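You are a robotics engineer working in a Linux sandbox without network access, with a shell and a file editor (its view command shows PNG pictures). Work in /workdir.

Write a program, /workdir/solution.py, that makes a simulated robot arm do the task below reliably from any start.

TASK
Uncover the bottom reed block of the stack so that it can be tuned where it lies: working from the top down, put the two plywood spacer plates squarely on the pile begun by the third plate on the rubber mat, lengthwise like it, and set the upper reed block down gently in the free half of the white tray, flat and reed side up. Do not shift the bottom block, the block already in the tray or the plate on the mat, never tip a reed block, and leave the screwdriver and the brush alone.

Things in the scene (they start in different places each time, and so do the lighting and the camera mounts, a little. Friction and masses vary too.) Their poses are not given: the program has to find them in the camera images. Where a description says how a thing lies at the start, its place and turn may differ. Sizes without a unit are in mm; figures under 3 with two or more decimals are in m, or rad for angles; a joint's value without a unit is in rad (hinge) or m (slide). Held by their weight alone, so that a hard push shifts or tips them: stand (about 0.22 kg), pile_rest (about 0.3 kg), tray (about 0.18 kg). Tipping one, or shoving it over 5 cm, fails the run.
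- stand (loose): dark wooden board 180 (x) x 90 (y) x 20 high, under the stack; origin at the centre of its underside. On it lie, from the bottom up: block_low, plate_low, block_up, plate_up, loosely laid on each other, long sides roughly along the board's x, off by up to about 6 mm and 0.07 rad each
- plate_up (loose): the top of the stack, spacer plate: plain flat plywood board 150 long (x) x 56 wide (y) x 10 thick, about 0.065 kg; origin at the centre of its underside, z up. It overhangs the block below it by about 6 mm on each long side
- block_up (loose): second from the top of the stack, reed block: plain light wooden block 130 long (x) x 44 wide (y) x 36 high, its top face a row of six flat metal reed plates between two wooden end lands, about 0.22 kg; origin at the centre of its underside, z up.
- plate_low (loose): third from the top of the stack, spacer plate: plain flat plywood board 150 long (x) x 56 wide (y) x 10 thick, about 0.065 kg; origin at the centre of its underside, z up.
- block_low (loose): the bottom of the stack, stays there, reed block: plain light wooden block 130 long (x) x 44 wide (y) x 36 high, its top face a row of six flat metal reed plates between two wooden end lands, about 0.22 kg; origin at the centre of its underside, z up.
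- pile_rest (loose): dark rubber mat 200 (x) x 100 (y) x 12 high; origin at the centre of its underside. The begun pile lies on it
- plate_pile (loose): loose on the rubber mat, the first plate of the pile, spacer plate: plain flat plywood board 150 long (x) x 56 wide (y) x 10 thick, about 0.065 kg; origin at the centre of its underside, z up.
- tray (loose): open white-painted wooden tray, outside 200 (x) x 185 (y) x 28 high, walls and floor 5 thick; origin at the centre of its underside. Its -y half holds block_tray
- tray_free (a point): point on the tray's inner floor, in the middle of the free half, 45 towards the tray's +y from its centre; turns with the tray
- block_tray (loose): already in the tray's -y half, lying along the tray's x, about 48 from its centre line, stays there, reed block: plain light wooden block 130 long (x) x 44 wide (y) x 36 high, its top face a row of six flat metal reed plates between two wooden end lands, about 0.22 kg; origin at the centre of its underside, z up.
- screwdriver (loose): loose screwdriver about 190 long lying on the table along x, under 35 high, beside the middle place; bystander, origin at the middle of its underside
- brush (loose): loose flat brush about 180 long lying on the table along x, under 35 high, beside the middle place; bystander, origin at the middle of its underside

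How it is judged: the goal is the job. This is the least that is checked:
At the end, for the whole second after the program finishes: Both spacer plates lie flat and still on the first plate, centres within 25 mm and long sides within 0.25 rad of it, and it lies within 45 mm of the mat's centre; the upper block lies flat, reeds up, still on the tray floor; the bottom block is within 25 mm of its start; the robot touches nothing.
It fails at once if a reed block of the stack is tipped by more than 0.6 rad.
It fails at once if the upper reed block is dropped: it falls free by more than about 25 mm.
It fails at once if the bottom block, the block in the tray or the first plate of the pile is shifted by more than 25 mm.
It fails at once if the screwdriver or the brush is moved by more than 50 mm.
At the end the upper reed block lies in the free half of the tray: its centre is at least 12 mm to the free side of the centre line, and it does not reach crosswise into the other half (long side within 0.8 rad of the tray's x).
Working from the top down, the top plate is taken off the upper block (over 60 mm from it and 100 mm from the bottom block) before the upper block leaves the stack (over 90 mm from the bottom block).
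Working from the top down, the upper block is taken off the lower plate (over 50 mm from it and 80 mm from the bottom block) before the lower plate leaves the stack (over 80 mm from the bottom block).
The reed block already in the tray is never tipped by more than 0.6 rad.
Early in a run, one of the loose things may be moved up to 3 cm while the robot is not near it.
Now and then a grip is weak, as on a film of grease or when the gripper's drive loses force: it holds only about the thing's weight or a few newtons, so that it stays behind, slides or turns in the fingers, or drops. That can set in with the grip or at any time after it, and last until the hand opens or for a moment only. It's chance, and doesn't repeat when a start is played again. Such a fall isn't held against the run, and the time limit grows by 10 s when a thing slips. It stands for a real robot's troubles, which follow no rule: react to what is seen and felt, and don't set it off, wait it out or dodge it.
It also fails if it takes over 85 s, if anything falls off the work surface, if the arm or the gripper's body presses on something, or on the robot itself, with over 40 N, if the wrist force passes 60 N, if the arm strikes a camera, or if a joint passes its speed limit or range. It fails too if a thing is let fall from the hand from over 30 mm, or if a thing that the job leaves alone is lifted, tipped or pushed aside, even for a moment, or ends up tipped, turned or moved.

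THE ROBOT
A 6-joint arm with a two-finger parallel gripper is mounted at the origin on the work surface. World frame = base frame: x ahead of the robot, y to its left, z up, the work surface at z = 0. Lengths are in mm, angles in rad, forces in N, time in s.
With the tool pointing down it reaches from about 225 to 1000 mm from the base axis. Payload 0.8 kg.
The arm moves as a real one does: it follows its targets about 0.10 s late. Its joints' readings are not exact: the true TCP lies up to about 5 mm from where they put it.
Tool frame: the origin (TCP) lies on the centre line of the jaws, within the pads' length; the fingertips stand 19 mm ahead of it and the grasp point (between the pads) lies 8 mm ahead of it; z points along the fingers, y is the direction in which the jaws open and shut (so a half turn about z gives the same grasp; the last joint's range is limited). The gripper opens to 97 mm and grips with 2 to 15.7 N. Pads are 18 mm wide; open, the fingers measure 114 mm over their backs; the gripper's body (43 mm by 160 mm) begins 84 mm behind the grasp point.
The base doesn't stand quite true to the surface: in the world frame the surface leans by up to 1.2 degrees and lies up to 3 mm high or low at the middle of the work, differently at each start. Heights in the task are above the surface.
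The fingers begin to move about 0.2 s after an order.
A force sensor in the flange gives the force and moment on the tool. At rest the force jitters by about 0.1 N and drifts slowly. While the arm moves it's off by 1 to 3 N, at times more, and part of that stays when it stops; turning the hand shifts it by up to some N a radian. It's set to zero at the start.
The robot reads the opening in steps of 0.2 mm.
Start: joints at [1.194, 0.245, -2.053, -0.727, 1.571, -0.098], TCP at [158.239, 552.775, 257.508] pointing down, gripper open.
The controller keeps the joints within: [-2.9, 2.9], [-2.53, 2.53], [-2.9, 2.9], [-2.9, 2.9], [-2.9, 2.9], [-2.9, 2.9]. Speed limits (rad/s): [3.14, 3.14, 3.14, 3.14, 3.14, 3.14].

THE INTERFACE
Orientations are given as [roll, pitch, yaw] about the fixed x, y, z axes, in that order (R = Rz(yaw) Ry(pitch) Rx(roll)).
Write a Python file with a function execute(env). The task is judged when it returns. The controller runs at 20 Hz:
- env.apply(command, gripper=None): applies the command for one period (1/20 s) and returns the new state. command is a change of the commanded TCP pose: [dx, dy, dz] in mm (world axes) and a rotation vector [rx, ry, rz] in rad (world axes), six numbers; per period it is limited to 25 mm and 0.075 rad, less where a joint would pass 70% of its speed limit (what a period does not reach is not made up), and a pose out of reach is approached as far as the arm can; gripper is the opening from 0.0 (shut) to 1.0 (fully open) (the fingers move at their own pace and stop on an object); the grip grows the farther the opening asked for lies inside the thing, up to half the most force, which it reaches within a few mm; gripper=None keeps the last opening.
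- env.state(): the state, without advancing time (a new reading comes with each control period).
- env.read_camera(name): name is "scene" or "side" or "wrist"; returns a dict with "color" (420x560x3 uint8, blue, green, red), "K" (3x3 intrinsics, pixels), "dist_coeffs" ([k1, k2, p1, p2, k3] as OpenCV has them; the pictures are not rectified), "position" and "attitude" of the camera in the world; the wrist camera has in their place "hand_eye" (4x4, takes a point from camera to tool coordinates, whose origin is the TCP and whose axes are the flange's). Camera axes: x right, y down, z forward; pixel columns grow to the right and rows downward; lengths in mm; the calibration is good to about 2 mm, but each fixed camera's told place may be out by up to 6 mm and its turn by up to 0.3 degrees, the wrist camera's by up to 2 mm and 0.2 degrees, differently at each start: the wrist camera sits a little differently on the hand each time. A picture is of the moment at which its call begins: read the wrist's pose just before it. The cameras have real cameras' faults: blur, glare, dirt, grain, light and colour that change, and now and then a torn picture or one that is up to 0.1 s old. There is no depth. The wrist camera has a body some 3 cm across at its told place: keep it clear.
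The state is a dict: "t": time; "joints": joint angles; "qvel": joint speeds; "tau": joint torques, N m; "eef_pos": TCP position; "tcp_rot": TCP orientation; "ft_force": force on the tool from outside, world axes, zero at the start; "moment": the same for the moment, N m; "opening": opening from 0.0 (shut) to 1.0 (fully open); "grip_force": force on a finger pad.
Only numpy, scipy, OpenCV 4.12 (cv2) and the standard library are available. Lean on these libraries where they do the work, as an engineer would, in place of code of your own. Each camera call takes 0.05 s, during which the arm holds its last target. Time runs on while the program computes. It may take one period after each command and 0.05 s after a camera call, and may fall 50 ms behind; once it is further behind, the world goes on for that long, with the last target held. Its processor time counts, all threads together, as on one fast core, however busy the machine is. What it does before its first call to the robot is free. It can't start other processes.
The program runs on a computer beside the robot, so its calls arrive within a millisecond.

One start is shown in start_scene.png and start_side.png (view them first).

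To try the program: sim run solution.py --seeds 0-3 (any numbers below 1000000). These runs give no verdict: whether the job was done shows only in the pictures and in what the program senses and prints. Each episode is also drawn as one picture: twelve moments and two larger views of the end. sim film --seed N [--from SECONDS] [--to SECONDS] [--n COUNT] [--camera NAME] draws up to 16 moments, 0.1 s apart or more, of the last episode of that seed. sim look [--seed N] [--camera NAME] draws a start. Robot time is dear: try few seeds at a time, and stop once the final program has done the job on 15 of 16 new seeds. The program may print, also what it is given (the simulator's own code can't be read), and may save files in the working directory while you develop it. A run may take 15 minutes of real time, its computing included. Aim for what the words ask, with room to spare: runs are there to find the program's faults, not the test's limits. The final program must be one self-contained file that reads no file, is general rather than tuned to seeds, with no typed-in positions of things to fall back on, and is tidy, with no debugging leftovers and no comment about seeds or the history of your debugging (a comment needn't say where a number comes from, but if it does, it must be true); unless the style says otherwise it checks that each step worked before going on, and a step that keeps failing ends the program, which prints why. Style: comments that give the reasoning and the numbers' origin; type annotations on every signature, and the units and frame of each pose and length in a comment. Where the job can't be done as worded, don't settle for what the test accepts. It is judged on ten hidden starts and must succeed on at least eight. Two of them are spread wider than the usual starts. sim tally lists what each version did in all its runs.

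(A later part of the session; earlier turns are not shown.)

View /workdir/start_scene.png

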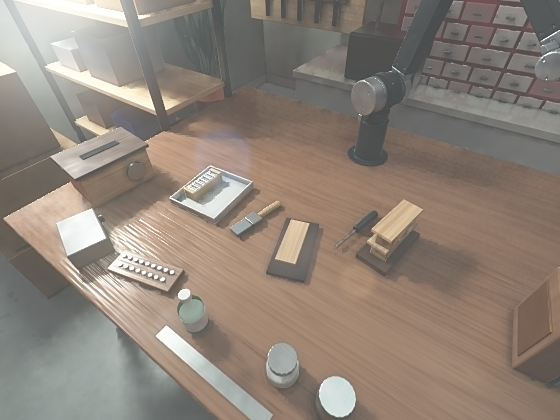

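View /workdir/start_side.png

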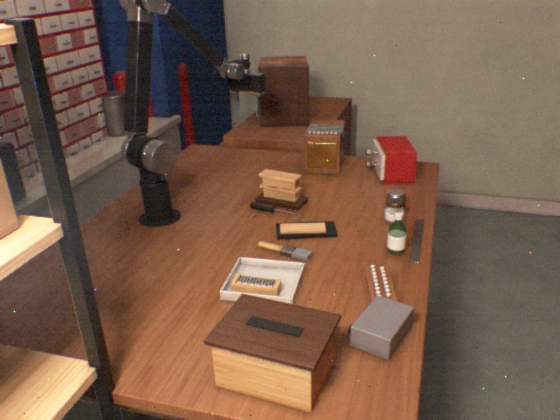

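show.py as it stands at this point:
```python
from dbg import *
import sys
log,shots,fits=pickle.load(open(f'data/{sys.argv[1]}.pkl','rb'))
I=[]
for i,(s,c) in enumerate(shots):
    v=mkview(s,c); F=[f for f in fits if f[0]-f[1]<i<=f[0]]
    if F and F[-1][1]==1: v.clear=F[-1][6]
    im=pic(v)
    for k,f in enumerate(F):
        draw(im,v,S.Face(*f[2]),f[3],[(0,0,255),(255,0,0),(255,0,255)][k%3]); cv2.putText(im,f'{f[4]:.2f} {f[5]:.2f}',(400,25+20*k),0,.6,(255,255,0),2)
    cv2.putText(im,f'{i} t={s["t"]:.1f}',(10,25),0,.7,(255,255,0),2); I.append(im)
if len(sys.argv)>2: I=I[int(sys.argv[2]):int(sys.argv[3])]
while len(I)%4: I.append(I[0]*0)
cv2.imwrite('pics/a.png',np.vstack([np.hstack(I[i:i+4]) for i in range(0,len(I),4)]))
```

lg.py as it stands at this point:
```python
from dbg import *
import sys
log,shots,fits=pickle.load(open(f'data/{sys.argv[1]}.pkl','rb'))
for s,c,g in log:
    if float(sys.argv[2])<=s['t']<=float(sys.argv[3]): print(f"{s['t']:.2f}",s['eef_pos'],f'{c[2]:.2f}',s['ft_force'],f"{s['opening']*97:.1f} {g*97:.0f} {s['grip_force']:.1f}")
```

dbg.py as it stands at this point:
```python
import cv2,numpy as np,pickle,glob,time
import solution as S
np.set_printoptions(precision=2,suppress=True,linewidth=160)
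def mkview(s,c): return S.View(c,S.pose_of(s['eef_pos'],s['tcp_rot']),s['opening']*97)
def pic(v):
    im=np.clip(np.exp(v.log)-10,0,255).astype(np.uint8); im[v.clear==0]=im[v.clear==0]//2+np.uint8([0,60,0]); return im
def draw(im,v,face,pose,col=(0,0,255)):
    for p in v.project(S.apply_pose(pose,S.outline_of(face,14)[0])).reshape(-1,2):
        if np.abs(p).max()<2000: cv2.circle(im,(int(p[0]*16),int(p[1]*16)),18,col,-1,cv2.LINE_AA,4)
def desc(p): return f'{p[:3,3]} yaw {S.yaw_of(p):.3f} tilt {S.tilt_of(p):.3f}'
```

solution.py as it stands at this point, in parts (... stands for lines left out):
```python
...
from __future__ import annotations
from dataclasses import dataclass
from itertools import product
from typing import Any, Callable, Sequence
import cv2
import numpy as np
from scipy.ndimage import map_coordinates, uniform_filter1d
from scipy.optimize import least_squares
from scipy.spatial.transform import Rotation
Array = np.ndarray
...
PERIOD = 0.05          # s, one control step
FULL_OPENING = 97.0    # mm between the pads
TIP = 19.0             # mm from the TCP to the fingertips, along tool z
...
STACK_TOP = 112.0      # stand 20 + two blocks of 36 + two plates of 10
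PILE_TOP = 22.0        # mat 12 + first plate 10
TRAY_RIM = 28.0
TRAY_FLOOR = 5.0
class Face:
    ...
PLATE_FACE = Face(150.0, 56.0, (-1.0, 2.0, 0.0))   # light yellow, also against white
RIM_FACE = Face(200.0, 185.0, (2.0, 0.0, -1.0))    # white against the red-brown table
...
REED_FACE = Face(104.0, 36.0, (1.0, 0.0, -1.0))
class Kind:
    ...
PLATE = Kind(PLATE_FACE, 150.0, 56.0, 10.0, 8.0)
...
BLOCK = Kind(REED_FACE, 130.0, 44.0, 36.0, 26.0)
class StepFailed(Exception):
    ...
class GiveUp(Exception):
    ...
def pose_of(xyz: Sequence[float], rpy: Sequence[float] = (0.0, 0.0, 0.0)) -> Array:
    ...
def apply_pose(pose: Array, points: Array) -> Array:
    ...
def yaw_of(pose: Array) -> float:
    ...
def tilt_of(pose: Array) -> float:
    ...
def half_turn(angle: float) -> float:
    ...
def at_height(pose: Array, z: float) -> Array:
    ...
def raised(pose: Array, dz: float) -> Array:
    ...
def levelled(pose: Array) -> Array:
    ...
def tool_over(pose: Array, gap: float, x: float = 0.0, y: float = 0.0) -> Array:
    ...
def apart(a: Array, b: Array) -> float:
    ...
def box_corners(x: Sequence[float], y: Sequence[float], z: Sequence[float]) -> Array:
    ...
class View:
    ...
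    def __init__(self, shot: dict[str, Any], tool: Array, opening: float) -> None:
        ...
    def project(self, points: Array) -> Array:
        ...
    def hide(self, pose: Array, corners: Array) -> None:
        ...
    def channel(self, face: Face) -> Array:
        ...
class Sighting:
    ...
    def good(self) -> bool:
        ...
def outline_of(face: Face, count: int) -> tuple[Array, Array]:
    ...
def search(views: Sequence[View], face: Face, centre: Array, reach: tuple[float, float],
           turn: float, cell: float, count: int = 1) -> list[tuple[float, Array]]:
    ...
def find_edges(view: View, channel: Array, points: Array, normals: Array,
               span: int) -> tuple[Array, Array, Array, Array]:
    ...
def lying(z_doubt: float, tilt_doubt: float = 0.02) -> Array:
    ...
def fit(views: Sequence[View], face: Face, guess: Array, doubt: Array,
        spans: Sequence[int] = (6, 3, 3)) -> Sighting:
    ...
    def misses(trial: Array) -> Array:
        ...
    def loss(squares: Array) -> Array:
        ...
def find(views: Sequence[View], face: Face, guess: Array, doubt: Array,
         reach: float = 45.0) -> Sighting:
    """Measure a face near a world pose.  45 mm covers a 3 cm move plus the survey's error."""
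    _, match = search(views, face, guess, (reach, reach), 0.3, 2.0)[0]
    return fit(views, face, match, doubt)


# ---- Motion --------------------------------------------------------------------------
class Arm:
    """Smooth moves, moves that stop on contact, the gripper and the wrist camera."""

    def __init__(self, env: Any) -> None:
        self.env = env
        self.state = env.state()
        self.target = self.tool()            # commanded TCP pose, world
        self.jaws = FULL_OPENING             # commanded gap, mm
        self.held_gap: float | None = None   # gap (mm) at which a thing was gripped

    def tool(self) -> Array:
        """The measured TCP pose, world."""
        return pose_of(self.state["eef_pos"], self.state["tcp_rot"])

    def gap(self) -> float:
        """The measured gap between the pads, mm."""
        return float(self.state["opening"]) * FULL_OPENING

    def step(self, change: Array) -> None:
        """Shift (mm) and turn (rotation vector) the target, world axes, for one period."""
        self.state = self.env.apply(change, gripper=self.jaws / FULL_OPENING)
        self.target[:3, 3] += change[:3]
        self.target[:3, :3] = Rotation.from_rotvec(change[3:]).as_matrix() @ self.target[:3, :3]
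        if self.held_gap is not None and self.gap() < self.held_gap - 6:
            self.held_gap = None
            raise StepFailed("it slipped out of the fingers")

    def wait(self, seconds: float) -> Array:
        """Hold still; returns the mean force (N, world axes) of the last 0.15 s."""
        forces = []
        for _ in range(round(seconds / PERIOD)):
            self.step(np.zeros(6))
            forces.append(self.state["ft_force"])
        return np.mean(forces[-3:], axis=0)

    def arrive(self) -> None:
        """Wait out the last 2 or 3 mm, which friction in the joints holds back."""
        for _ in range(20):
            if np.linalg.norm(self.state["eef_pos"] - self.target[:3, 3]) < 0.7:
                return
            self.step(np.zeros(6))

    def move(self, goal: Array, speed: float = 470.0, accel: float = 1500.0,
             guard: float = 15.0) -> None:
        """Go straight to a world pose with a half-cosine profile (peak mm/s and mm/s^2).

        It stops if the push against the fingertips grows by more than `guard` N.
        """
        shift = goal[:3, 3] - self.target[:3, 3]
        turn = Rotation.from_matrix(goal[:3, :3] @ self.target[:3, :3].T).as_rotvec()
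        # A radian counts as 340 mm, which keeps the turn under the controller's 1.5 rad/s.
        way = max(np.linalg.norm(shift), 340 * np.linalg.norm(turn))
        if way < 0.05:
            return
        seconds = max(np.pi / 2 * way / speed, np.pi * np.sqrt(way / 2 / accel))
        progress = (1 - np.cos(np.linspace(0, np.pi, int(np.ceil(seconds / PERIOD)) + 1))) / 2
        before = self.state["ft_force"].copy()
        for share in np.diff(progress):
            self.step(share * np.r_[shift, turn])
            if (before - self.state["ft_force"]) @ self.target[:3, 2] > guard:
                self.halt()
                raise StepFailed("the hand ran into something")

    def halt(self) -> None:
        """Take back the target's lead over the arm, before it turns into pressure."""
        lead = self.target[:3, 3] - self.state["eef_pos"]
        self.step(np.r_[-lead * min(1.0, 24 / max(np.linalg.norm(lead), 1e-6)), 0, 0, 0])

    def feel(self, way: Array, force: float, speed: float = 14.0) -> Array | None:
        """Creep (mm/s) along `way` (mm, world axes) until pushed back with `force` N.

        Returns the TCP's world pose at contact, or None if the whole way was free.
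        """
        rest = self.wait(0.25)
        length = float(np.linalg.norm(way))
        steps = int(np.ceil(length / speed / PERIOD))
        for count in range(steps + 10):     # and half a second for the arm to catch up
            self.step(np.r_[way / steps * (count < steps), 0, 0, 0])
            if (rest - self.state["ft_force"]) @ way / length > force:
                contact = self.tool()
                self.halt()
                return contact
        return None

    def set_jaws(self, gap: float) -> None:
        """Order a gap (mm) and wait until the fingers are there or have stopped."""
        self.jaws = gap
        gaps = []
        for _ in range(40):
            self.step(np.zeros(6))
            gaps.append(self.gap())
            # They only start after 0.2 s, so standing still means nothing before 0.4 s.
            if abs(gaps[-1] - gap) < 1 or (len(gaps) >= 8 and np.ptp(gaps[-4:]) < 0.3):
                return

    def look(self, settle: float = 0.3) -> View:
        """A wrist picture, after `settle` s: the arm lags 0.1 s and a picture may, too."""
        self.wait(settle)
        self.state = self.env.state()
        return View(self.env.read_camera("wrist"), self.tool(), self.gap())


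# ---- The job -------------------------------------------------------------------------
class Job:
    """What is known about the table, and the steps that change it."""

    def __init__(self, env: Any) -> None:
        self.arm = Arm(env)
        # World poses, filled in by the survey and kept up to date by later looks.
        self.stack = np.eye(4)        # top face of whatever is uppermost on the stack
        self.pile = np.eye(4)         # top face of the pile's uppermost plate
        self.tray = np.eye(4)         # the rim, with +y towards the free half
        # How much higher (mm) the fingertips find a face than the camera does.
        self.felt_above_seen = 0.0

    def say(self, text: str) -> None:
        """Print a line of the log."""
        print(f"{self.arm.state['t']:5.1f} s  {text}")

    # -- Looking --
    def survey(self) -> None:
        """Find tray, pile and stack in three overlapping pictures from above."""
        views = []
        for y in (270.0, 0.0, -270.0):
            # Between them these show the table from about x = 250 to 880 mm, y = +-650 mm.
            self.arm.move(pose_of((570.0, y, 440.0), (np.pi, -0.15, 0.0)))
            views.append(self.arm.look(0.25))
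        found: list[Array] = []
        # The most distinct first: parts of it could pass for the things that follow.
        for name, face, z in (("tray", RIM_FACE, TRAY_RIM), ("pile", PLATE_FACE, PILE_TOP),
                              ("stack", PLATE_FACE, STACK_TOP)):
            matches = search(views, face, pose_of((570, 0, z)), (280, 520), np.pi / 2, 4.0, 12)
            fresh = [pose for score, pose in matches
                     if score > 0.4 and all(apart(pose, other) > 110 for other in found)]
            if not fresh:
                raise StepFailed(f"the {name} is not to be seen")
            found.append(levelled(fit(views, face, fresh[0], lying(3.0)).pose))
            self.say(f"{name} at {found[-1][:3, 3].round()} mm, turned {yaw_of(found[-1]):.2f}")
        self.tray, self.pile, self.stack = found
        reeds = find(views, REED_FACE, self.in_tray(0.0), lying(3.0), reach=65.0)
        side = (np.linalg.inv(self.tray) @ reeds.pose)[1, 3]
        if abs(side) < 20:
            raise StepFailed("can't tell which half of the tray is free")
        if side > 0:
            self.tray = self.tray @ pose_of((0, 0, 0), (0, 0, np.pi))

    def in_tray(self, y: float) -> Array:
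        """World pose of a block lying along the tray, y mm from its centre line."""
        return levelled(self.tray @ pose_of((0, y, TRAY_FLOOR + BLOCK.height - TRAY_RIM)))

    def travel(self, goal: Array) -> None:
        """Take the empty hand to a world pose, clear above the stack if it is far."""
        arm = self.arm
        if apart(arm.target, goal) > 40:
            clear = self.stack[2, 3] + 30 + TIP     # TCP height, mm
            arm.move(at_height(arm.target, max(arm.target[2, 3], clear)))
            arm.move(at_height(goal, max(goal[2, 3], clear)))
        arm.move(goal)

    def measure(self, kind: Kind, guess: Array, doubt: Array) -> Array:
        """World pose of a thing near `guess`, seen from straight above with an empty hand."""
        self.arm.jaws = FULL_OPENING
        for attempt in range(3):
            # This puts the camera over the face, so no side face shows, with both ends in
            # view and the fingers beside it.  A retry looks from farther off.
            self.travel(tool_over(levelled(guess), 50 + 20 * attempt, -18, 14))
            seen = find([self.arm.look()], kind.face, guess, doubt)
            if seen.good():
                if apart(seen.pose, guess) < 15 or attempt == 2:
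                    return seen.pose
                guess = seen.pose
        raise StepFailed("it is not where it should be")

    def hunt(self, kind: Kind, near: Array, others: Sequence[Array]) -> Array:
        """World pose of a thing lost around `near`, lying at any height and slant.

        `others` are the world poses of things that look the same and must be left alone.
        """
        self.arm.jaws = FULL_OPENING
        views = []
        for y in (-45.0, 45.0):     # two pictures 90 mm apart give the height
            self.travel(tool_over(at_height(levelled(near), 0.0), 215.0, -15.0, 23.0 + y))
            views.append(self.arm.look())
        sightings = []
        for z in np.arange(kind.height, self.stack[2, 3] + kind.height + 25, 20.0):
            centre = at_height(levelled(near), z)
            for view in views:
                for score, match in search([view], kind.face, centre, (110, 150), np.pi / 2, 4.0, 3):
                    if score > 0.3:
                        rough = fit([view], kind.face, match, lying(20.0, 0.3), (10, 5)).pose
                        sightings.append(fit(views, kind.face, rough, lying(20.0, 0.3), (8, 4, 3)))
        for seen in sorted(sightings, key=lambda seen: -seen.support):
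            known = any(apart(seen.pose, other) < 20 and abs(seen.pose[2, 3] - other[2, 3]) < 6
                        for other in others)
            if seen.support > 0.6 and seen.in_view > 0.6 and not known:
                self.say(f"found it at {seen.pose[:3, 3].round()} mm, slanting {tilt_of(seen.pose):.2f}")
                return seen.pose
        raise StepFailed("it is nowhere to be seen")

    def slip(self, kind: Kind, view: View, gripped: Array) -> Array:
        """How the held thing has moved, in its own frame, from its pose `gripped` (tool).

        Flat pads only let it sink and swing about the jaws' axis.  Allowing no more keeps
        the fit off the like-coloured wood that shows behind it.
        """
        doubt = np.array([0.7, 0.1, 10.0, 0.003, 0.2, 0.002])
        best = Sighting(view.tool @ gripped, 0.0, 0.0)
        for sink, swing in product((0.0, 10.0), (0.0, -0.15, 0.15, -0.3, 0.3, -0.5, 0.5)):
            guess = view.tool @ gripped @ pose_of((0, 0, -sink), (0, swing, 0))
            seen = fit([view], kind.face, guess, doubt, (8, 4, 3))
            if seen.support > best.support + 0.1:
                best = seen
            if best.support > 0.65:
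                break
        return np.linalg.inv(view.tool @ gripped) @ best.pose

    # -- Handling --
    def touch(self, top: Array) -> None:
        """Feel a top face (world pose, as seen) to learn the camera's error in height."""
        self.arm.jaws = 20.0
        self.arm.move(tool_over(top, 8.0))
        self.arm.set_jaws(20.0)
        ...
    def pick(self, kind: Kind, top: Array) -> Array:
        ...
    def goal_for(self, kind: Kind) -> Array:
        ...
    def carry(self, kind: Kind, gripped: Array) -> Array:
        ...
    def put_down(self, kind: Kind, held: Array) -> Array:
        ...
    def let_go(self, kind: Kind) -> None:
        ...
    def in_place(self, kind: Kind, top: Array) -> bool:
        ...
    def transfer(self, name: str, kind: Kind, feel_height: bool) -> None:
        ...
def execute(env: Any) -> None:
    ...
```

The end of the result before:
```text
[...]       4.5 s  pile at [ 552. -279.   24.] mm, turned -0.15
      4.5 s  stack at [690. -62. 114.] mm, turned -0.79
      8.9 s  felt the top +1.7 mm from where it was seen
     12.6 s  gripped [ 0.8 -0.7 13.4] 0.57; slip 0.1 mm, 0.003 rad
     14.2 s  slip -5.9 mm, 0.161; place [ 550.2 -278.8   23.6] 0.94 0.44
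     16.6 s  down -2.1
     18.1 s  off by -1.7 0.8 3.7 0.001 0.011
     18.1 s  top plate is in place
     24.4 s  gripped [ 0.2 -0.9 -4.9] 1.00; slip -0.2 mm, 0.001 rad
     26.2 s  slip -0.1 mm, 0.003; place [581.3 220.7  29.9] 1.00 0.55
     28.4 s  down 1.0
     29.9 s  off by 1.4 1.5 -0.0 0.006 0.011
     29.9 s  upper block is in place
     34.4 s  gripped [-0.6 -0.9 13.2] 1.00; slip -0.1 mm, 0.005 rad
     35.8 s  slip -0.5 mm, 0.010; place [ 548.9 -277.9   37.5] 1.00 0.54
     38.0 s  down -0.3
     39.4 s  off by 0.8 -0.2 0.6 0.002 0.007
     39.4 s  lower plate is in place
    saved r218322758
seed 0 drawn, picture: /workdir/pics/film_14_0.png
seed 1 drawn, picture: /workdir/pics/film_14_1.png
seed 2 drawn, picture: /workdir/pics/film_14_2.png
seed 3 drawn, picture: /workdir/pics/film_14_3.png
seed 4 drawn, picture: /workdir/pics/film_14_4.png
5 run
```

```bash
cd /workdir; python3 show.py r218322758 3 19; python3 lg.py r218304382 10.3 14.3; python3 lg.py r218304382 22.5 26.3
```

View /workdir/pics/a.png

View /workdir/pics/film_14_0.png

```text
10.30 [446.73 382.19 142.12] -0.70 [ 8.55 -8.99  1.76] 20.0 20 1.6
10.35 [447.18 382.55 142.05] -0.70 [ 7.1  -9.6   7.23] 20.0 20 3.5
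10.40 [447.38 382.75 141.99] 4.04 [ 5.92 -9.02 10.49] 20.0 20 5.2
10.45 [447.37 382.7  141.99] 1.14 [ 7.14 -8.41 11.28] 20.0 20 5.7
10.50 [447.39 382.72 141.98] 2.75 [ 7.97 -8.06 13.42] 20.0 20 6.6
10.55 [446.81 382.28 142.12] 2.75 [10.   -7.19  5.97] 20.0 20 2.8
10.60 [445.43 381.3  142.45] 1.14 [ 8.7  -8.59 -0.33] 20.0 20 0.0
10.65 [444.92 380.94 143.95] 0.00 [ 8.91 -8.7   0.2 ] 20.0 76 0.0
10.70 [444.87 380.9  145.6 ] 0.00 [ 9.14 -8.28  0.51] 20.0 76 0.0
10.75 [444.85 380.88 146.7 ] 0.00 [ 7.9  -8.39  0.18] 20.0 76 0.0
10.80 [444.83 380.88 147.41] 0.00 [ 7.95 -8.47 -0.15] 20.0 76 0.0
10.85 [444.83 380.87 147.94] 0.00 [ 8.1  -8.19 -0.24] 23.2 76 0.0
10.90 [444.86 380.89 148.39] 0.00 [ 8.6  -8.05 -0.14] 29.2 76 0.0
10.95 [444.88 380.9  148.78] 0.00 [ 8.58 -8.16 -0.61] 36.1 76 0.0
11.00 [444.9  380.91 149.12] 0.00 [ 8.77 -8.05 -1.01] 43.4 76 0.0
11.05 [444.92 380.93 149.39] 0.00 [ 8.76 -8.1  -0.62] 50.7 76 0.0
11.10 [444.93 380.94 149.6 ] 0.00 [ 8.35 -8.66 -0.77] 58.1 76 0.0
11.15 [444.94 380.94 149.76] 0.00 [ 8.08 -8.29 -1.03] 65.6 76 0.0
11.20 [444.94 380.95 149.87] 0.00 [ 8.16 -8.19 -0.91] 72.0 76 0.0
11.25 [444.94 380.95 149.94] 0.00 [ 8.07 -8.43 -0.89] 74.6 76 0.0
11.30 [444.95 380.95 150.  ] 0.00 [ 7.96 -8.43 -0.76] 75.6 76 0.0
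11.35 [444.95 380.95 150.03] -0.48 [ 7.91 -8.29 -0.94] 75.8 76 0.0
11.40 [444.95 380.95 150.03] -1.37 [ 7.85 -8.44 -0.61] 76.0 76 0.0
11.45 [444.95 380.95 150.03] -2.10 [ 7.81 -8.3  -0.95] 76.0 76 0.0
11.50 [445.47 381.31 150.51] -2.58 [ 7.95 -8.42 -1.66] 76.0 76 0.0
11.55 [446.43 381.99 150.64] -2.74 [ 8.32 -8.04  0.17] 76.0 76 0.0
11.60 [447.12 382.48 149.03] -2.58 [ 7.75 -8.32  0.63] 76.0 76 0.0
11.65 [447.66 382.85 146.34] -2.10 [ 8.71 -8.39  1.07] 76.0 76 0.0
11.70 [447.9  383.02 143.26] -1.37 [ 8.4  -8.71  0.39] 76.0 76 0.0
11.75 [447.51 382.74 140.1 ] -0.48 [ 8.62 -9.28  0.12] 76.0 76 0.0
11.80 [446.89 382.31 137.64] 0.00 [ 8.73 -8.   -0.04] 76.0 76 0.0
11.85 [446.42 381.98 136.24] 0.00 [ 8.26 -8.74 -0.05] 76.0 76 0.0
11.90 [446.19 381.82 135.7 ] 0.00 [ 9.13 -8.43 -0.29] 76.0 76 0.0
11.95 [446.11 381.76 135.59] 0.00 [ 9.25 -8.24 -0.33] 76.0 76 0.0
12.00 [446.05 381.72 135.54] 0.00 [ 9.01 -8.25 -0.1 ] 76.0 76 0.0
12.05 [445.97 381.67 135.49] 0.00 [ 8.7  -8.2  -0.36] 76.0 76 0.0
12.10 [445.88 381.61 135.41] 0.00 [ 8.84 -8.36 -0.3 ] 76.0 76 0.0
12.15 [445.81 381.55 135.35] 0.00 [ 9.13 -8.24 -0.11] 76.0 76 0.0
12.20 [445.75 381.52 135.32] 0.00 [ 9.01 -8.18  0.  ] 76.0 76 0.0
12.25 [445.71 381.49 135.28] 0.00 [ 8.92 -7.91 -0.08] 76.0 76 0.0
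12.30 [445.69 381.47 135.26] 0.00 [ 8.56 -7.86 -0.28] 76.0 76 0.0
12.35 [445.66 381.45 135.24] 0.00 [ 8.81 -7.97 -0.11] 76.0 76 0.0
12.40 [445.65 381.44 135.22] 0.00 [ 8.44 -7.91  0.11] 76.0 76 0.0
12.45 [445.63 381.43 135.22] 0.00 [ 8.52 -8.03  0.05] 76.0 76 0.0
12.50 [445.63 381.42 135.18] 0.00 [ 8.84 -7.87  0.31] 76.0 76 0.0
12.55 [445.59 381.4  134.9 ] 0.00 [ 8.64 -7.77  0.27] 76.0 76 0.0
12.60 [445.55 381.37 134.66] 0.00 [ 9.05 -7.75  0.16] 76.0 76 0.0
12.65 [445.53 381.36 134.55] 0.00 [ 8.74 -7.83  0.1 ] 76.0 76 0.0
12.70 [445.53 381.35 134.5 ] 0.00 [ 8.73 -7.84 -0.11] 76.0 0 0.0
12.75 [445.52 381.35 134.49] 0.00 [ 8.48 -7.96  0.09] 76.0 0 0.0
12.80 [445.52 381.35 134.49] 0.00 [ 8.64 -7.72  0.11] 76.0 0 0.0
12.85 [445.53 381.35 134.5 ] 0.00 [ 8.53 -7.92 -0.01] 76.0 0 0.0
12.90 [445.52 381.35 134.49] 0.00 [ 8.72 -7.67  0.14] 72.7 0 0.0
12.95 [445.53 381.35 134.5 ] 0.00 [ 8.48 -7.85 -0.14] 66.8 0 0.0
13.00 [445.55 381.29 134.48] 0.00 [ 9.27 -8.85 -0.14] 59.9 0 0.0
13.05 [445.56 381.3  134.5 ] 0.00 [ 8.74 -7.87  0.22] 56.2 0 7.8
13.10 [445.57 381.28 134.49] 0.00 [ 8.96 -7.81  0.06] 56.2 0 7.8
13.15 [445.56 381.28 134.49] 0.00 [ 9.13 -7.91  0.26] 56.2 0 7.8
13.20 [445.57 381.29 134.49] 0.00 [ 9.03 -7.76  0.41] 56.2 0 7.8
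13.25 [445.57 381.29 134.49] 0.00 [ 8.92 -7.88  0.42] 56.2 0 6.9
13.35 [445.57 381.28 134.49] 0.45 [ 8.94 -7.88  0.41] 56.2 0 6.1
13.40 [445.57 381.29 134.49] 1.30 [ 8.83 -7.85  0.29] 56.2 0 6.1
13.45 [445.57 381.28 134.49] 2.00 [ 8.76 -7.81  0.37] 56.2 0 6.1
13.50 [445.17 381.02 134.15] 2.45 [ 8.83 -7.23  0.71] 56.2 0 6.1
13.55 [444.21 380.34 134.09] 2.60 [ 8.41 -7.56 -0.95] 56.2 0 6.1
13.60 [443.52 379.85 135.57] 2.45 [ 8.49 -8.28 -1.57] 56.2 0 6.1
13.65 [443.06 379.52 138.15] 2.00 [ 7.85 -8.47 -1.72] 56.2 0 6.1
13.70 [442.7  379.27 140.99] 1.30 [ 8.49 -8.41 -1.1 ] 56.2 0 6.1
13.75 [442.51 379.14 143.55] 0.45 [ 8.38 -8.02 -0.85] 56.2 0 6.1
13.80 [442.9  379.42 145.76] 0.00 [ 7.98 -8.98 -0.03] 56.2 0 6.1
13.85 [443.55 379.87 147.29] 0.00 [ 7.87 -8.05 -0.08] 56.2 0 6.1
13.90 [444.07 380.23 148.11] 0.00 [ 7.64 -7.92 -0.35] 56.2 0 6.1
13.95 [444.4  380.47 148.47] 0.00 [ 7.16 -8.02 -0.58] 56.2 0 6.1
14.00 [444.63 380.62 148.65] 0.00 [ 7.95 -7.73 -0.44] 56.2 0 6.1
14.05 [444.81 380.76 148.81] 0.00 [ 7.71 -7.68 -0.82] 56.2 0 6.1
14.15 [445.09 380.95 149.04] 0.00 [ 7.91 -7.57 -0.74] 56.2 0 6.1
14.20 [445.3  380.71 149.15] 0.00 [ 7.73 -7.78 -1.17] 56.2 0 6.1
14.25 [446.35 379.65 149.84] 0.00 [ 8.02 -7.71 -1.07] 56.2 0 6.1
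14.30 [448.46 377.35 151.12] 0.00 [ 8.23 -6.92 -0.43] 56.2 0 6.1
22.50 [424.74 389.02 184.41] 0.03 [ 8.18 -7.98  0.24] 97.1 97 0.0
22.55 [424.72 391.57 184.04] 0.00 [ 8.15 -8.42 -0.82] 97.1 97 0.0
22.60 [424.87 392.56 183.61] 0.00 [ 7.78 -8.22  0.09] 97.1 97 0.0
22.65 [425.07 392.7  183.24] 0.00 [ 8.18 -8.86 -0.15] 97.1 97 0.0
22.70 [425.16 392.74 182.98] 0.00 [ 8.4  -8.47 -0.48] 97.1 97 0.0
22.75 [425.25 392.81 182.84] 0.00 [ 8.57 -8.46 -0.52] 97.1 97 0.0
22.80 [425.36 392.9  182.77] 0.00 [ 8.59 -8.19 -0.43] 97.1 97 0.0
22.90 [425.56 393.05 182.67] -1.60 [ 8.49 -8.09  0.07] 97.1 64 0.0
22.95 [425.53 393.03 181.94] -4.55 [ 7.93 -8.11  0.46] 97.1 64 0.0
23.00 [426.38 393.49 180.25] -6.81 [ 6.85 -8.51  1.02] 97.1 64 0.0
23.05 [429.18 393.51 176.95] -8.04 [ 6.53 -8.46  2.03] 97.1 64 0.0
23.10 [433.12 392.5  171.45] -8.04 [ 7.41 -6.67  1.11] 93.8 64 0.0
23.15 [436.81 390.41 164.02] -6.81 [ 8.06 -7.18  0.47] 87.9 64 0.0
23.20 [439.7  387.7  155.88] -4.55 [ 6.98 -7.69  0.42] 81.0 64 0.0
23.25 [441.78 385.14 148.71] -1.60 [ 8.47 -8.65 -0.17] 73.7 64 0.0
23.30 [442.85 383.   143.62] 0.00 [ 8.91 -8.24  0.28] 67.5 64 0.0
23.35 [443.14 381.57 141.12] 0.00 [ 8.71 -8.08 -0.52] 65.2 64 0.0
23.40 [443.27 380.89 140.68] 0.00 [ 8.27 -8.4   0.25] 64.5 64 0.0
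23.45 [443.34 380.53 140.59] 0.00 [ 8.05 -8.11  0.26] 64.1 64 0.0
23.50 [443.26 380.19 140.4 ] 0.00 [ 8.34 -7.75  0.  ] 64.1 64 0.0
23.55 [443.14 379.86 140.2 ] 0.00 [ 8.71 -8.1   0.3 ] 64.1 64 0.0
23.60 [443.03 379.57 140.02] 0.00 [ 8.87 -8.45 -0.07] 64.1 64 0.0
23.65 [442.94 379.31 139.87] 0.00 [ 8.07 -9.   -0.07] 64.1 64 0.0
23.70 [442.9  379.11 139.77] 0.00 [ 7.98 -8.66  0.46] 64.1 64 0.0
23.75 [442.87 378.95 139.68] 0.00 [ 7.88 -8.43 -0.06] 64.1 64 0.0
23.80 [442.85 378.83 139.62] 0.00 [ 8.46 -8.49  0.01] 64.1 64 0.0
23.85 [442.83 378.74 139.57] -0.26 [ 8.45 -8.41 -0.16] 64.1 64 0.0
23.90 [442.86 378.7  139.58] -0.76 [ 8.47 -8.35 -0.2 ] 64.1 64 0.0
23.95 [442.95 378.72 139.67] -1.24 [ 8.74 -8.39 -0.4 ] 64.1 64 0.0
24.00 [443.12 378.81 139.83] -1.69 [ 7.99 -8.63 -0.44] 64.1 64 0.0
24.05 [443.37 378.98 139.95] -2.08 [ 8.51 -8.04 -0.48] 64.1 64 0.0
24.10 [443.56 379.12 139.  ] -2.41 [ 8.64 -8.    0.23] 64.1 64 0.0
24.15 [443.56 379.11 136.86] -2.67 [ 8.4  -7.92  0.85] 64.1 64 0.0
24.20 [443.43 379.02 133.95] -2.84 [ 8.54 -8.47  0.43] 64.1 64 0.0
24.25 [443.26 378.9  130.62] -2.93 [ 9.28 -7.89  0.65] 64.1 64 0.0
24.30 [443.1  378.8  127.17] -2.93 [ 8.64 -8.56 -0.18] 64.1 64 0.0
24.35 [442.99 378.71 123.76] -2.84 [ 8.77 -8.55  0.78] 64.1 64 0.0
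24.40 [442.92 378.66 120.5 ] -2.67 [ 8.08 -8.39 -0.01] 64.1 64 0.0
24.45 [442.86 378.62 117.43] -2.41 [ 7.38 -8.95 -0.07] 64.1 64 0.0
24.50 [442.82 378.59 114.65] -2.08 [ 7.92 -8.73 -0.28] 64.1 64 0.0
24.55 [442.78 378.57 112.2 ] -1.69 [ 8.65 -7.96  0.22] 64.1 64 0.0
24.60 [442.77 378.55 110.14] -1.24 [ 8.43 -8.06  0.63] 64.1 64 0.0
24.65 [442.75 378.55 108.52] -0.76 [ 7.6  -8.19  0.4 ] 64.1 64 0.0
24.70 [442.75 378.54 107.38] -0.26 [ 7.64 -8.13 -0.22] 64.1 64 0.0
24.75 [442.76 378.54 106.75] 0.00 [ 7.44 -8.33 -0.16] 64.1 64 0.0
24.80 [442.8  378.58 106.58] 0.00 [ 7.89 -7.63  0.11] 64.1 64 0.0
24.85 [442.85 378.62 106.64] 0.00 [ 7.93 -8.26  0.03] 64.1 0 0.0
24.90 [442.86 378.63 106.65] 0.00 [ 8.   -8.28  0.06] 64.1 0 0.0
24.95 [442.87 378.63 106.65] 0.00 [ 8.09 -8.36 -0.07] 64.1 0 0.0
25.00 [442.86 378.63 106.65] 0.00 [ 7.79 -8.15  0.05] 64.1 0 0.0
25.05 [442.87 378.63 106.65] 0.00 [ 8.15 -8.31  0.03] 60.8 0 0.0
25.10 [442.86 378.63 106.64] 0.00 [ 7.81 -8.46  0.07] 54.9 0 0.0
25.15 [442.87 378.63 106.65] 0.00 [ 7.99 -8.28 -0.14] 48.0 0 0.0
25.20 [442.81 378.67 106.64] 0.00 [ 7.29 -7.9  -0.42] 44.3 0 7.8
25.25 [442.86 378.63 106.64] 0.00 [ 7.9  -8.84 -0.17] 44.3 0 7.8
25.30 [442.87 378.63 106.65] 0.00 [ 7.89 -8.63 -0.23] 44.3 0 7.8
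25.35 [442.87 378.62 106.64] 0.00 [ 7.57 -8.68 -0.22] 44.3 0 7.8
25.40 [442.87 378.62 106.64] 0.00 [ 7.84 -8.81 -0.23] 44.3 0 7.8
25.50 [442.86 378.63 106.64] 0.45 [ 7.75 -8.36 -0.26] 44.3 0 7.8
25.55 [442.87 378.63 106.64] 1.30 [ 7.72 -8.88 -0.17] 44.3 0 7.8
25.60 [442.86 378.63 106.64] 2.00 [ 7.73 -8.77 -0.14] 44.3 0 7.8
25.65 [442.69 378.51 106.63] 2.45 [ 9.18 -7.67  1.69] 44.3 0 7.8
25.70 [441.64 377.77 106.84] 2.60 [ 7.52 -9.04 -1.68] 44.3 0 7.8
25.75 [441.02 377.34 108.49] 2.45 [ 7.8  -8.28 -1.55] 44.3 0 7.8
25.80 [440.8  377.18 111.23] 2.00 [ 7.84 -8.54 -2.9 ] 44.3 0 7.8
25.85 [440.61 377.06 114.14] 1.30 [ 8.35 -8.9  -2.14] 44.3 0 7.8
25.90 [440.51 376.99 116.68] 0.45 [ 8.5  -8.31 -2.56] 44.3 0 7.8
25.95 [440.48 376.96 118.47] 0.00 [ 8.88 -8.58 -1.29] 44.3 0 7.8
26.00 [440.47 376.96 119.38] 0.00 [ 8.42 -8.36 -1.44] 44.3 0 7.8
26.05 [440.46 376.95 119.67] 0.00 [ 8.22 -8.46 -1.69] 44.3 0 7.8
26.10 [440.82 377.2  119.95] 0.00 [ 8.55 -8.61 -1.42] 44.3 0 7.8
26.15 [441.32 377.55 120.33] 0.00 [ 8.55 -9.05 -2.44] 44.3 0 7.8
26.20 [441.75 377.85 120.65] 0.00 [ 7.87 -9.03 -2.74] 44.3 0 7.8
26.30 [442.26 378.2  121.04] 0.00 [ 8.34 -8.41 -2.98] 44.3 0 7.8
```

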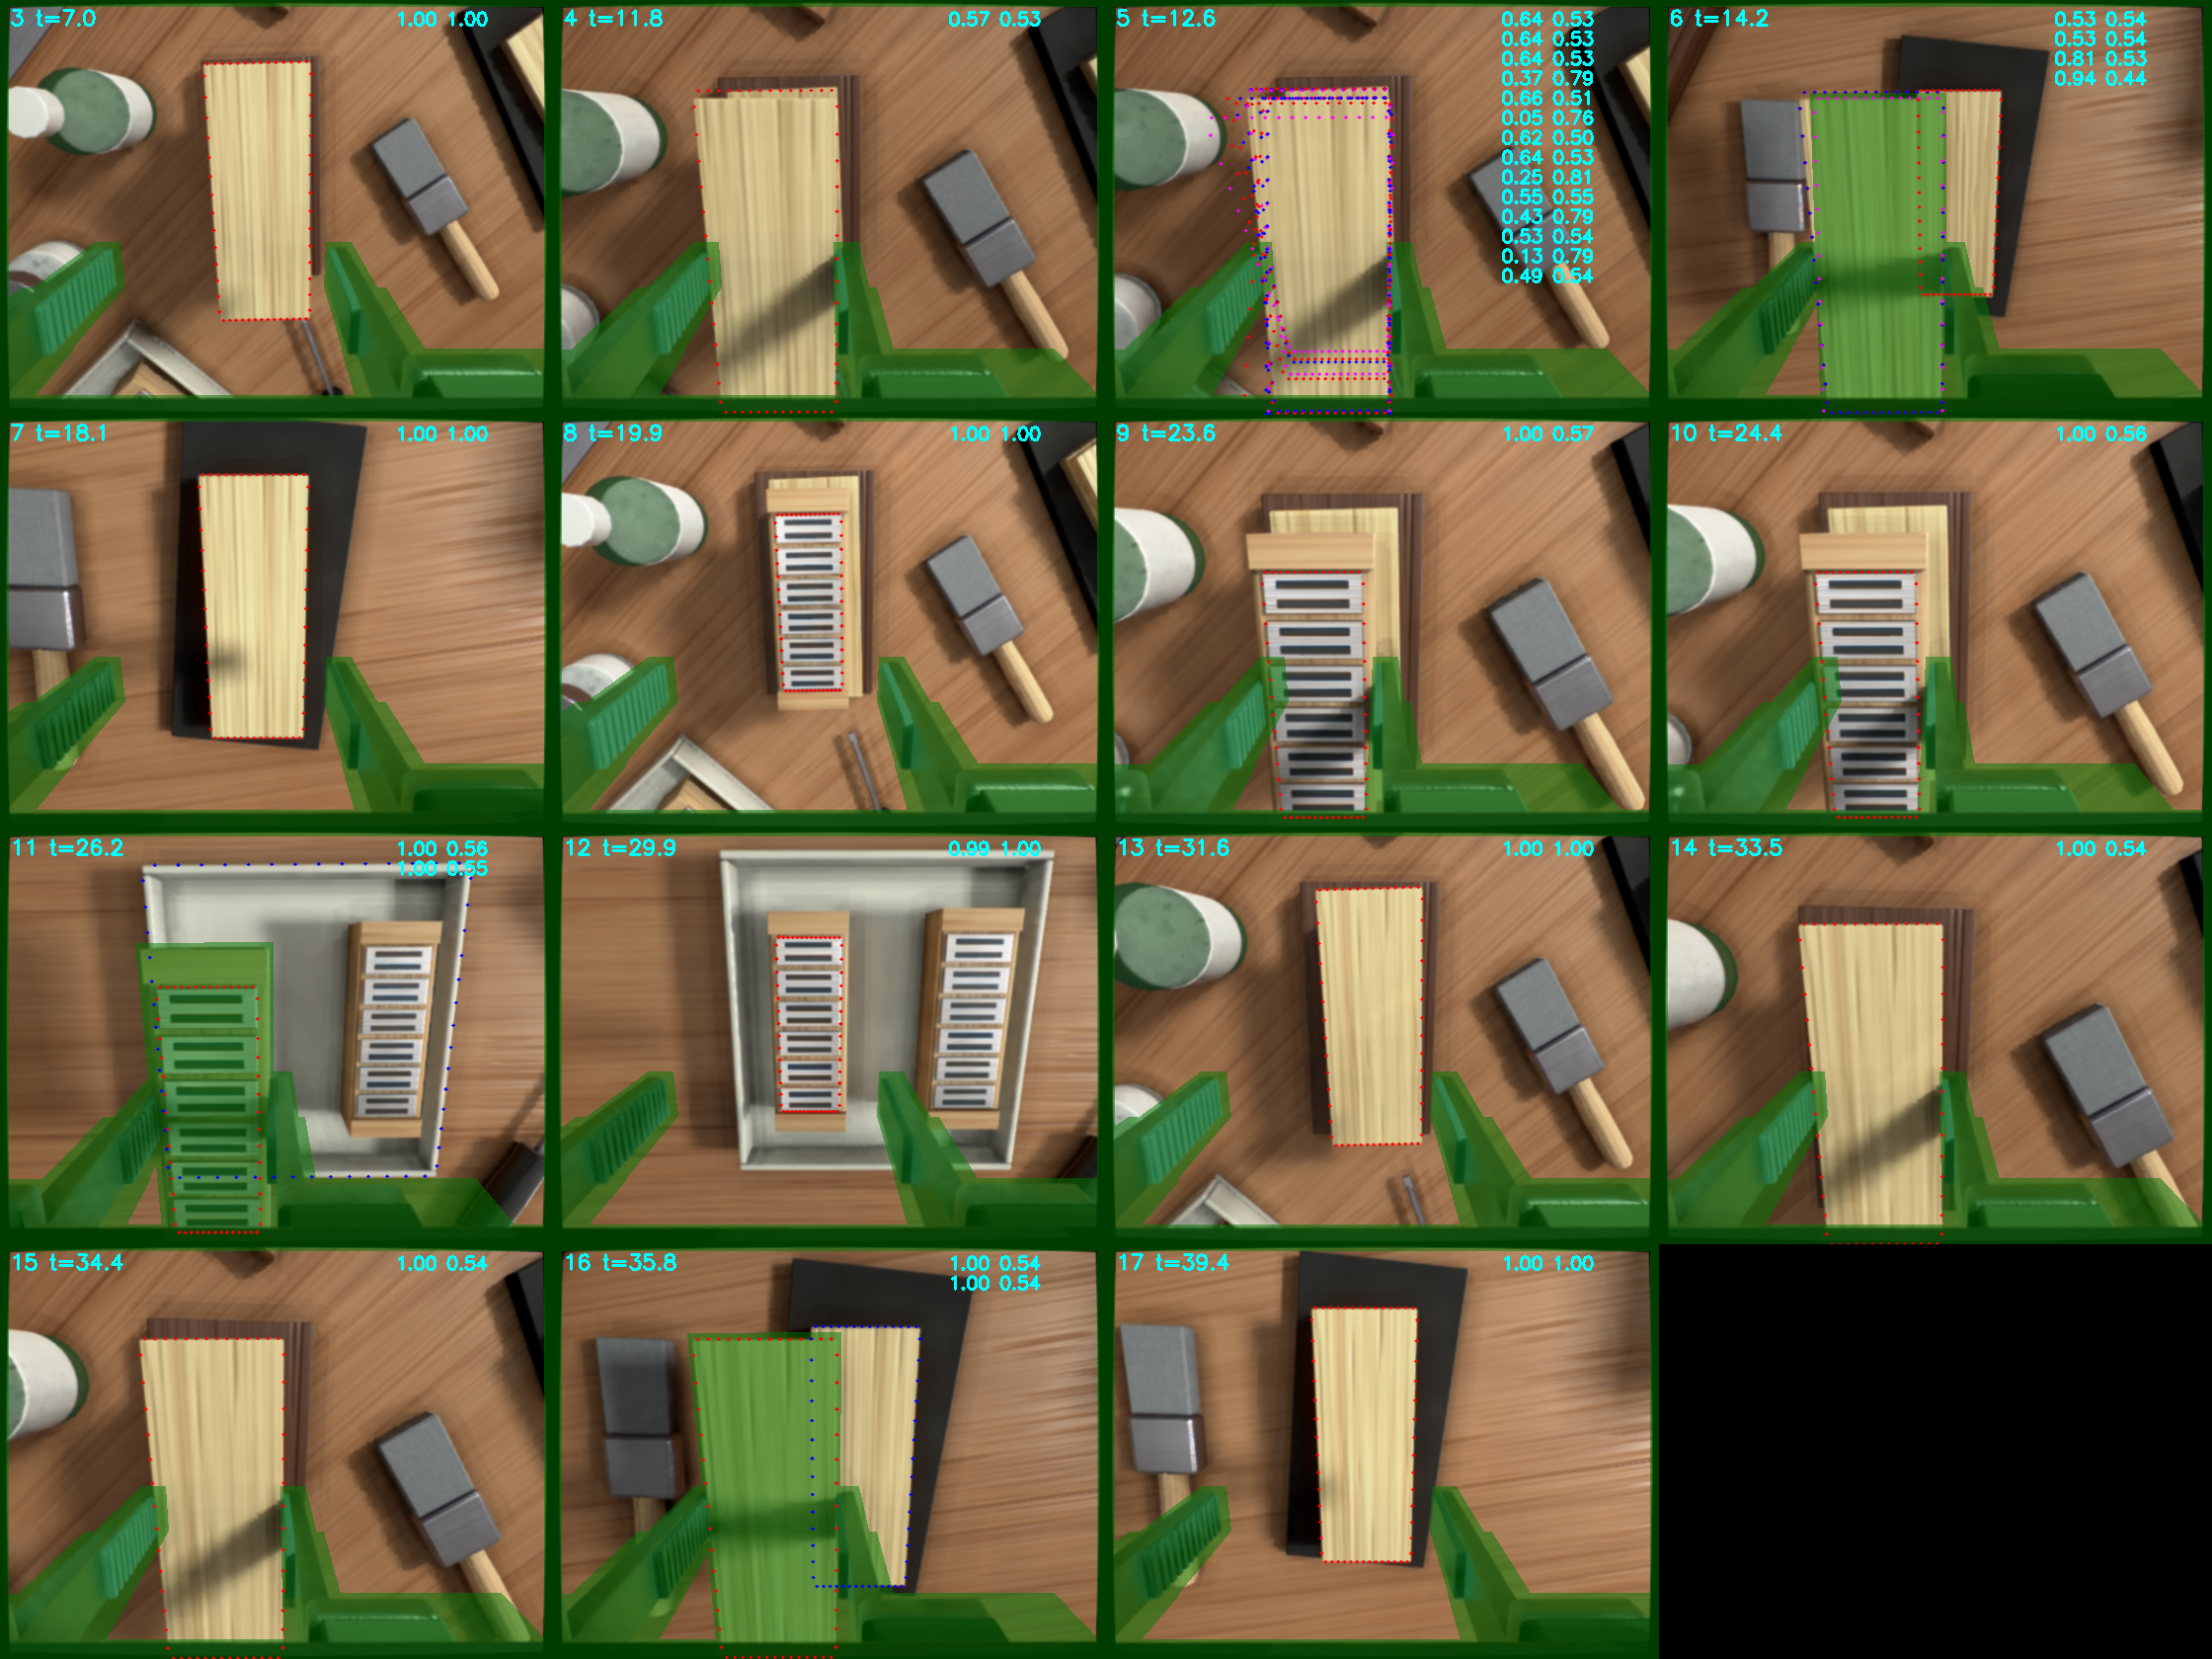

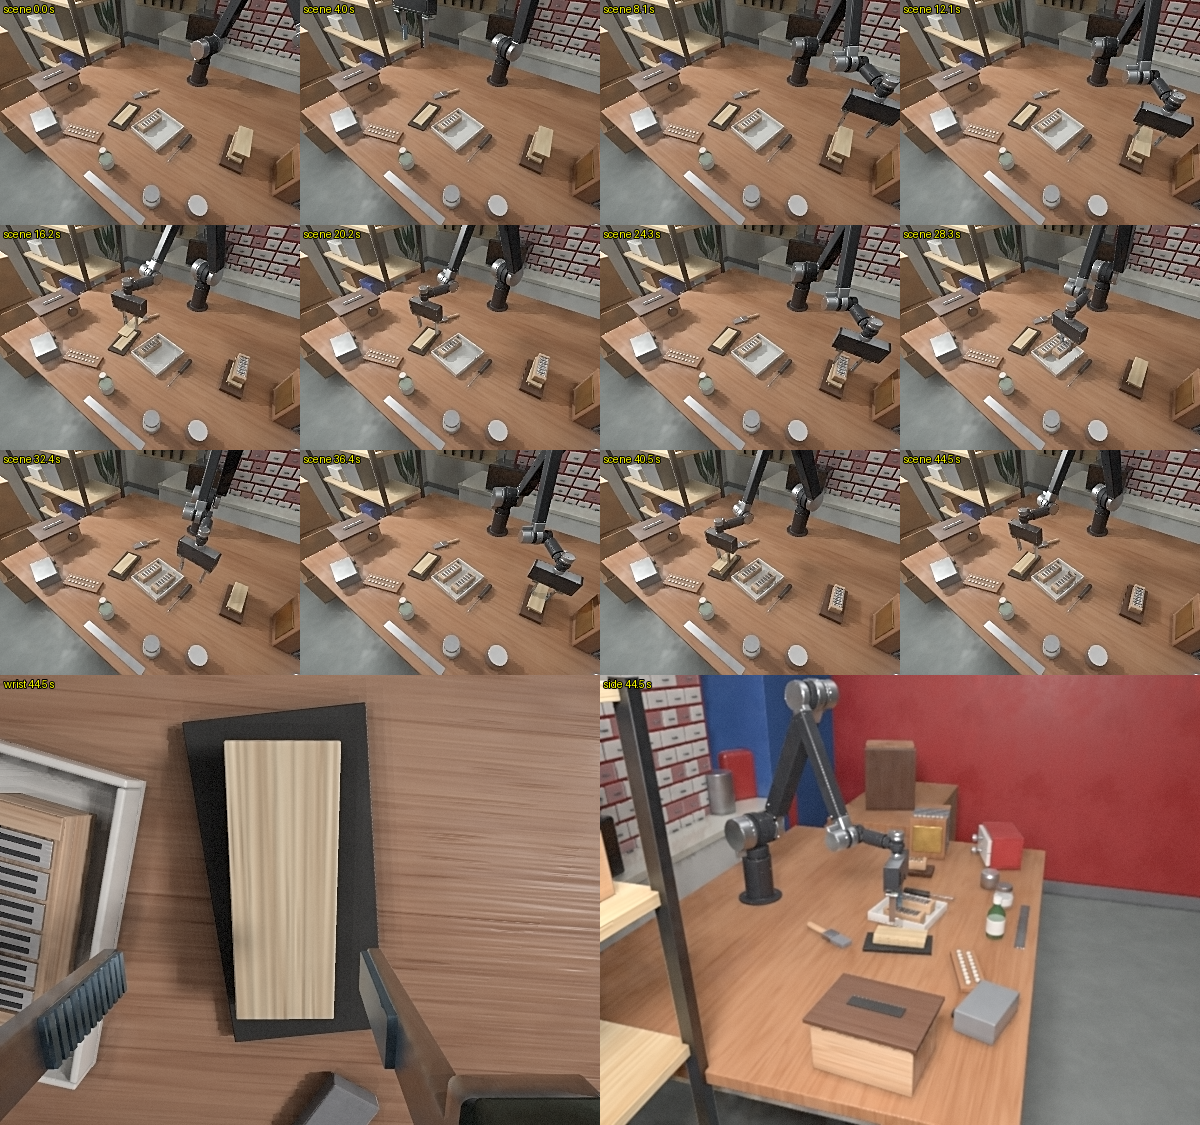

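```bash
cd /workdir; python3 - <<'E'
s=open('solution.py').read()
a=s.index("    def slip(self"); b=s.index("    # -- Handling --")
s=s[:a]+s[b:]
s=s.replace('''# ---- Motion ---''','''def slip_between(before: View, after: View, face: Face, gripped: Array) -> tuple[Array, float]:
    """How a held thing has moved from its pose `gripped` (tool frame), and how sure that is.

    Flat pads only let it sink and swing about the jaws' axis.  Each such move is tried on
    the face's own texture (grain or reeds), as its outline is easily confused with wood
    behind it.  Returns the move in the thing's frame and the textures' correlation.
    """
    x, y = np.meshgrid(np.linspace(-0.5, 0.9, 22) * face.length / 2,
                       np.linspace(-0.9, 0.9, 50) * face.width / 2)
    points = np.c_[x.ravel(), y.ravel(), np.zeros(x.size)]

    def texture(view: View, moves: Sequence[Array]) -> Array:
        """Fine detail under the points, one row for each move; zero where out of view."""
        green = view.log[..., 1]
        detail = np.clip(green - cv2.GaussianBlur(green, (0, 0), 3.0), -0.08, 0.08) * view.clear
        pixels = np.float32([view.project(apply_pose(view.tool @ gripped @ move, points))
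                             for move in moves])
        return cv2.remap(detail, pixels, None, cv2.INTER_LINEAR)

    reference = texture(before, [np.eye(4)])[0]
    # Small moves first: they are the rule, and a true match correlates far above chance.
    for sinks, swings in ((np.arange(-1, 4.1), np.linspace(-0.09, 0.09, 7)),
                          (np.arange(-4, 26.1, 1.5), np.linspace(-0.6, 0.6, 31))):
        moves = [pose_of((0, 0, -sink), (0, swing, 0)) for sink, swing in product(sinks, swings)]
        rows = texture(after, moves)
        match = rows @ reference / (np.linalg.norm(rows, axis=1) * np.linalg.norm(reference) + 1e-9)
        if match.max() > 0.6:
            break
    return moves[int(match.argmax())], float(match.max())


# ---- Motion ---''')
open('solution.py','w').write(s)
E
cat > t3.py <<'E'
from dbg import *
for f in sorted(glob.glob('data/r*.pkl'))[2:]:
    log,shots,fits=pickle.load(open(f,'rb'))
    g=[round(s['grip_force'],1) for s,c,gg in log if gg==0 and s['grip_force']>0]; print(f,sorted(set(g)))
    for i,face in ((4,S.PLATE_FACE),(9,S.REED_FACE),(14,S.PLATE_FACE)):
        v=mkview(*shots[i]); p=[x for x in fits if x[0]==i][0][3]; gr=np.linalg.inv(v.tool)@p
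        for j in (i+1,i+2,(i+6)%15):
            t=time.process_time(); m,c=S.slip_between(v,mkview(*shots[j]),face,gr); print(f'  {m[2,3]:.1f} {S.tilt_of(m):.2f} c={c:.2f} {time.process_time()-t:.2f}s',end=' |')
        print()
E
OMP_NUM_THREADS=1 python3 t3.py
```

```text
data/r218299874.pkl [7.8, 7.9]
  -0.0 0.00 c=1.00 0.01s |  -0.0 0.00 c=0.83 0.01s |  -0.5 0.36 c=0.10 0.05s |
  -0.0 0.00 c=1.00 0.01s |  -0.0 0.00 c=0.96 0.01s |  -14.0 0.36 c=0.28 0.05s |
  -0.0 0.00 c=1.00 0.01s |  -0.0 0.00 c=0.86 0.01s |  -18.5 0.12 c=0.19 0.05s |
data/r218302380.pkl [7.8, 7.9]
  -0.0 0.00 c=1.00 0.01s |  -0.0 0.00 c=0.90 0.01s |  -26.0 0.60 c=0.11 0.05s |
  -0.0 0.00 c=1.00 0.01s |  -0.0 0.00 c=0.95 0.01s |  -5.0 0.16 c=0.27 0.05s |
  -0.0 0.00 c=1.00 0.01s |  -0.0 0.00 c=0.87 0.01s |  -0.5 0.12 c=0.19 0.05s |
data/r218303624.pkl [0.1, 7.8, 7.9, 9.4, 10.5]
  -0.0 0.00 c=0.99 0.01s |  -4.0 0.00 c=0.78 0.01s |  -26.0 0.00 c=0.03 0.05s |
  -0.0 0.00 c=1.00 0.01s |  1.0 0.00 c=0.92 0.01s |  -23.0 0.60 c=0.41 0.05s |
  -0.0 0.00 c=0.99 0.01s |  -5.0 0.04 c=0.37 0.05s |  -23.0 0.60 c=0.22 0.05s |
data/r218304382.pkl [0.0, 6.1, 6.9, 7.1, 7.7, 7.8, 7.9]
  -0.0 0.00 c=0.99 0.01s |  -0.0 0.00 c=0.96 0.01s |  -0.5 0.36 c=0.07 0.05s |
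  -0.0 0.00 c=1.00 0.01s |  -0.0 0.00 c=0.98 0.01s |  -0.5 0.40 c=0.19 0.05s |
  -0.0 0.00 c=0.99 0.01s |  -0.0 0.00 c=0.86 0.01s |  4.0 0.08 c=0.13 0.05s |
data/r218322758.pkl [0.0, 0.7, 7.8, 7.9]
  -0.0 0.00 c=1.00 0.01s |  -0.0 0.00 c=0.84 0.01s |  2.5 0.52 c=0.08 0.05s |
  -0.0 0.00 c=1.00 0.01s |  -0.0 0.00 c=0.98 0.01s |  1.0 0.16 c=0.30 0.05s |
  -0.0 0.00 c=0.99 0.01s |  -0.0 0.00 c=0.75 0.01s |  -2.0 0.04 c=0.21 0.05s |
```

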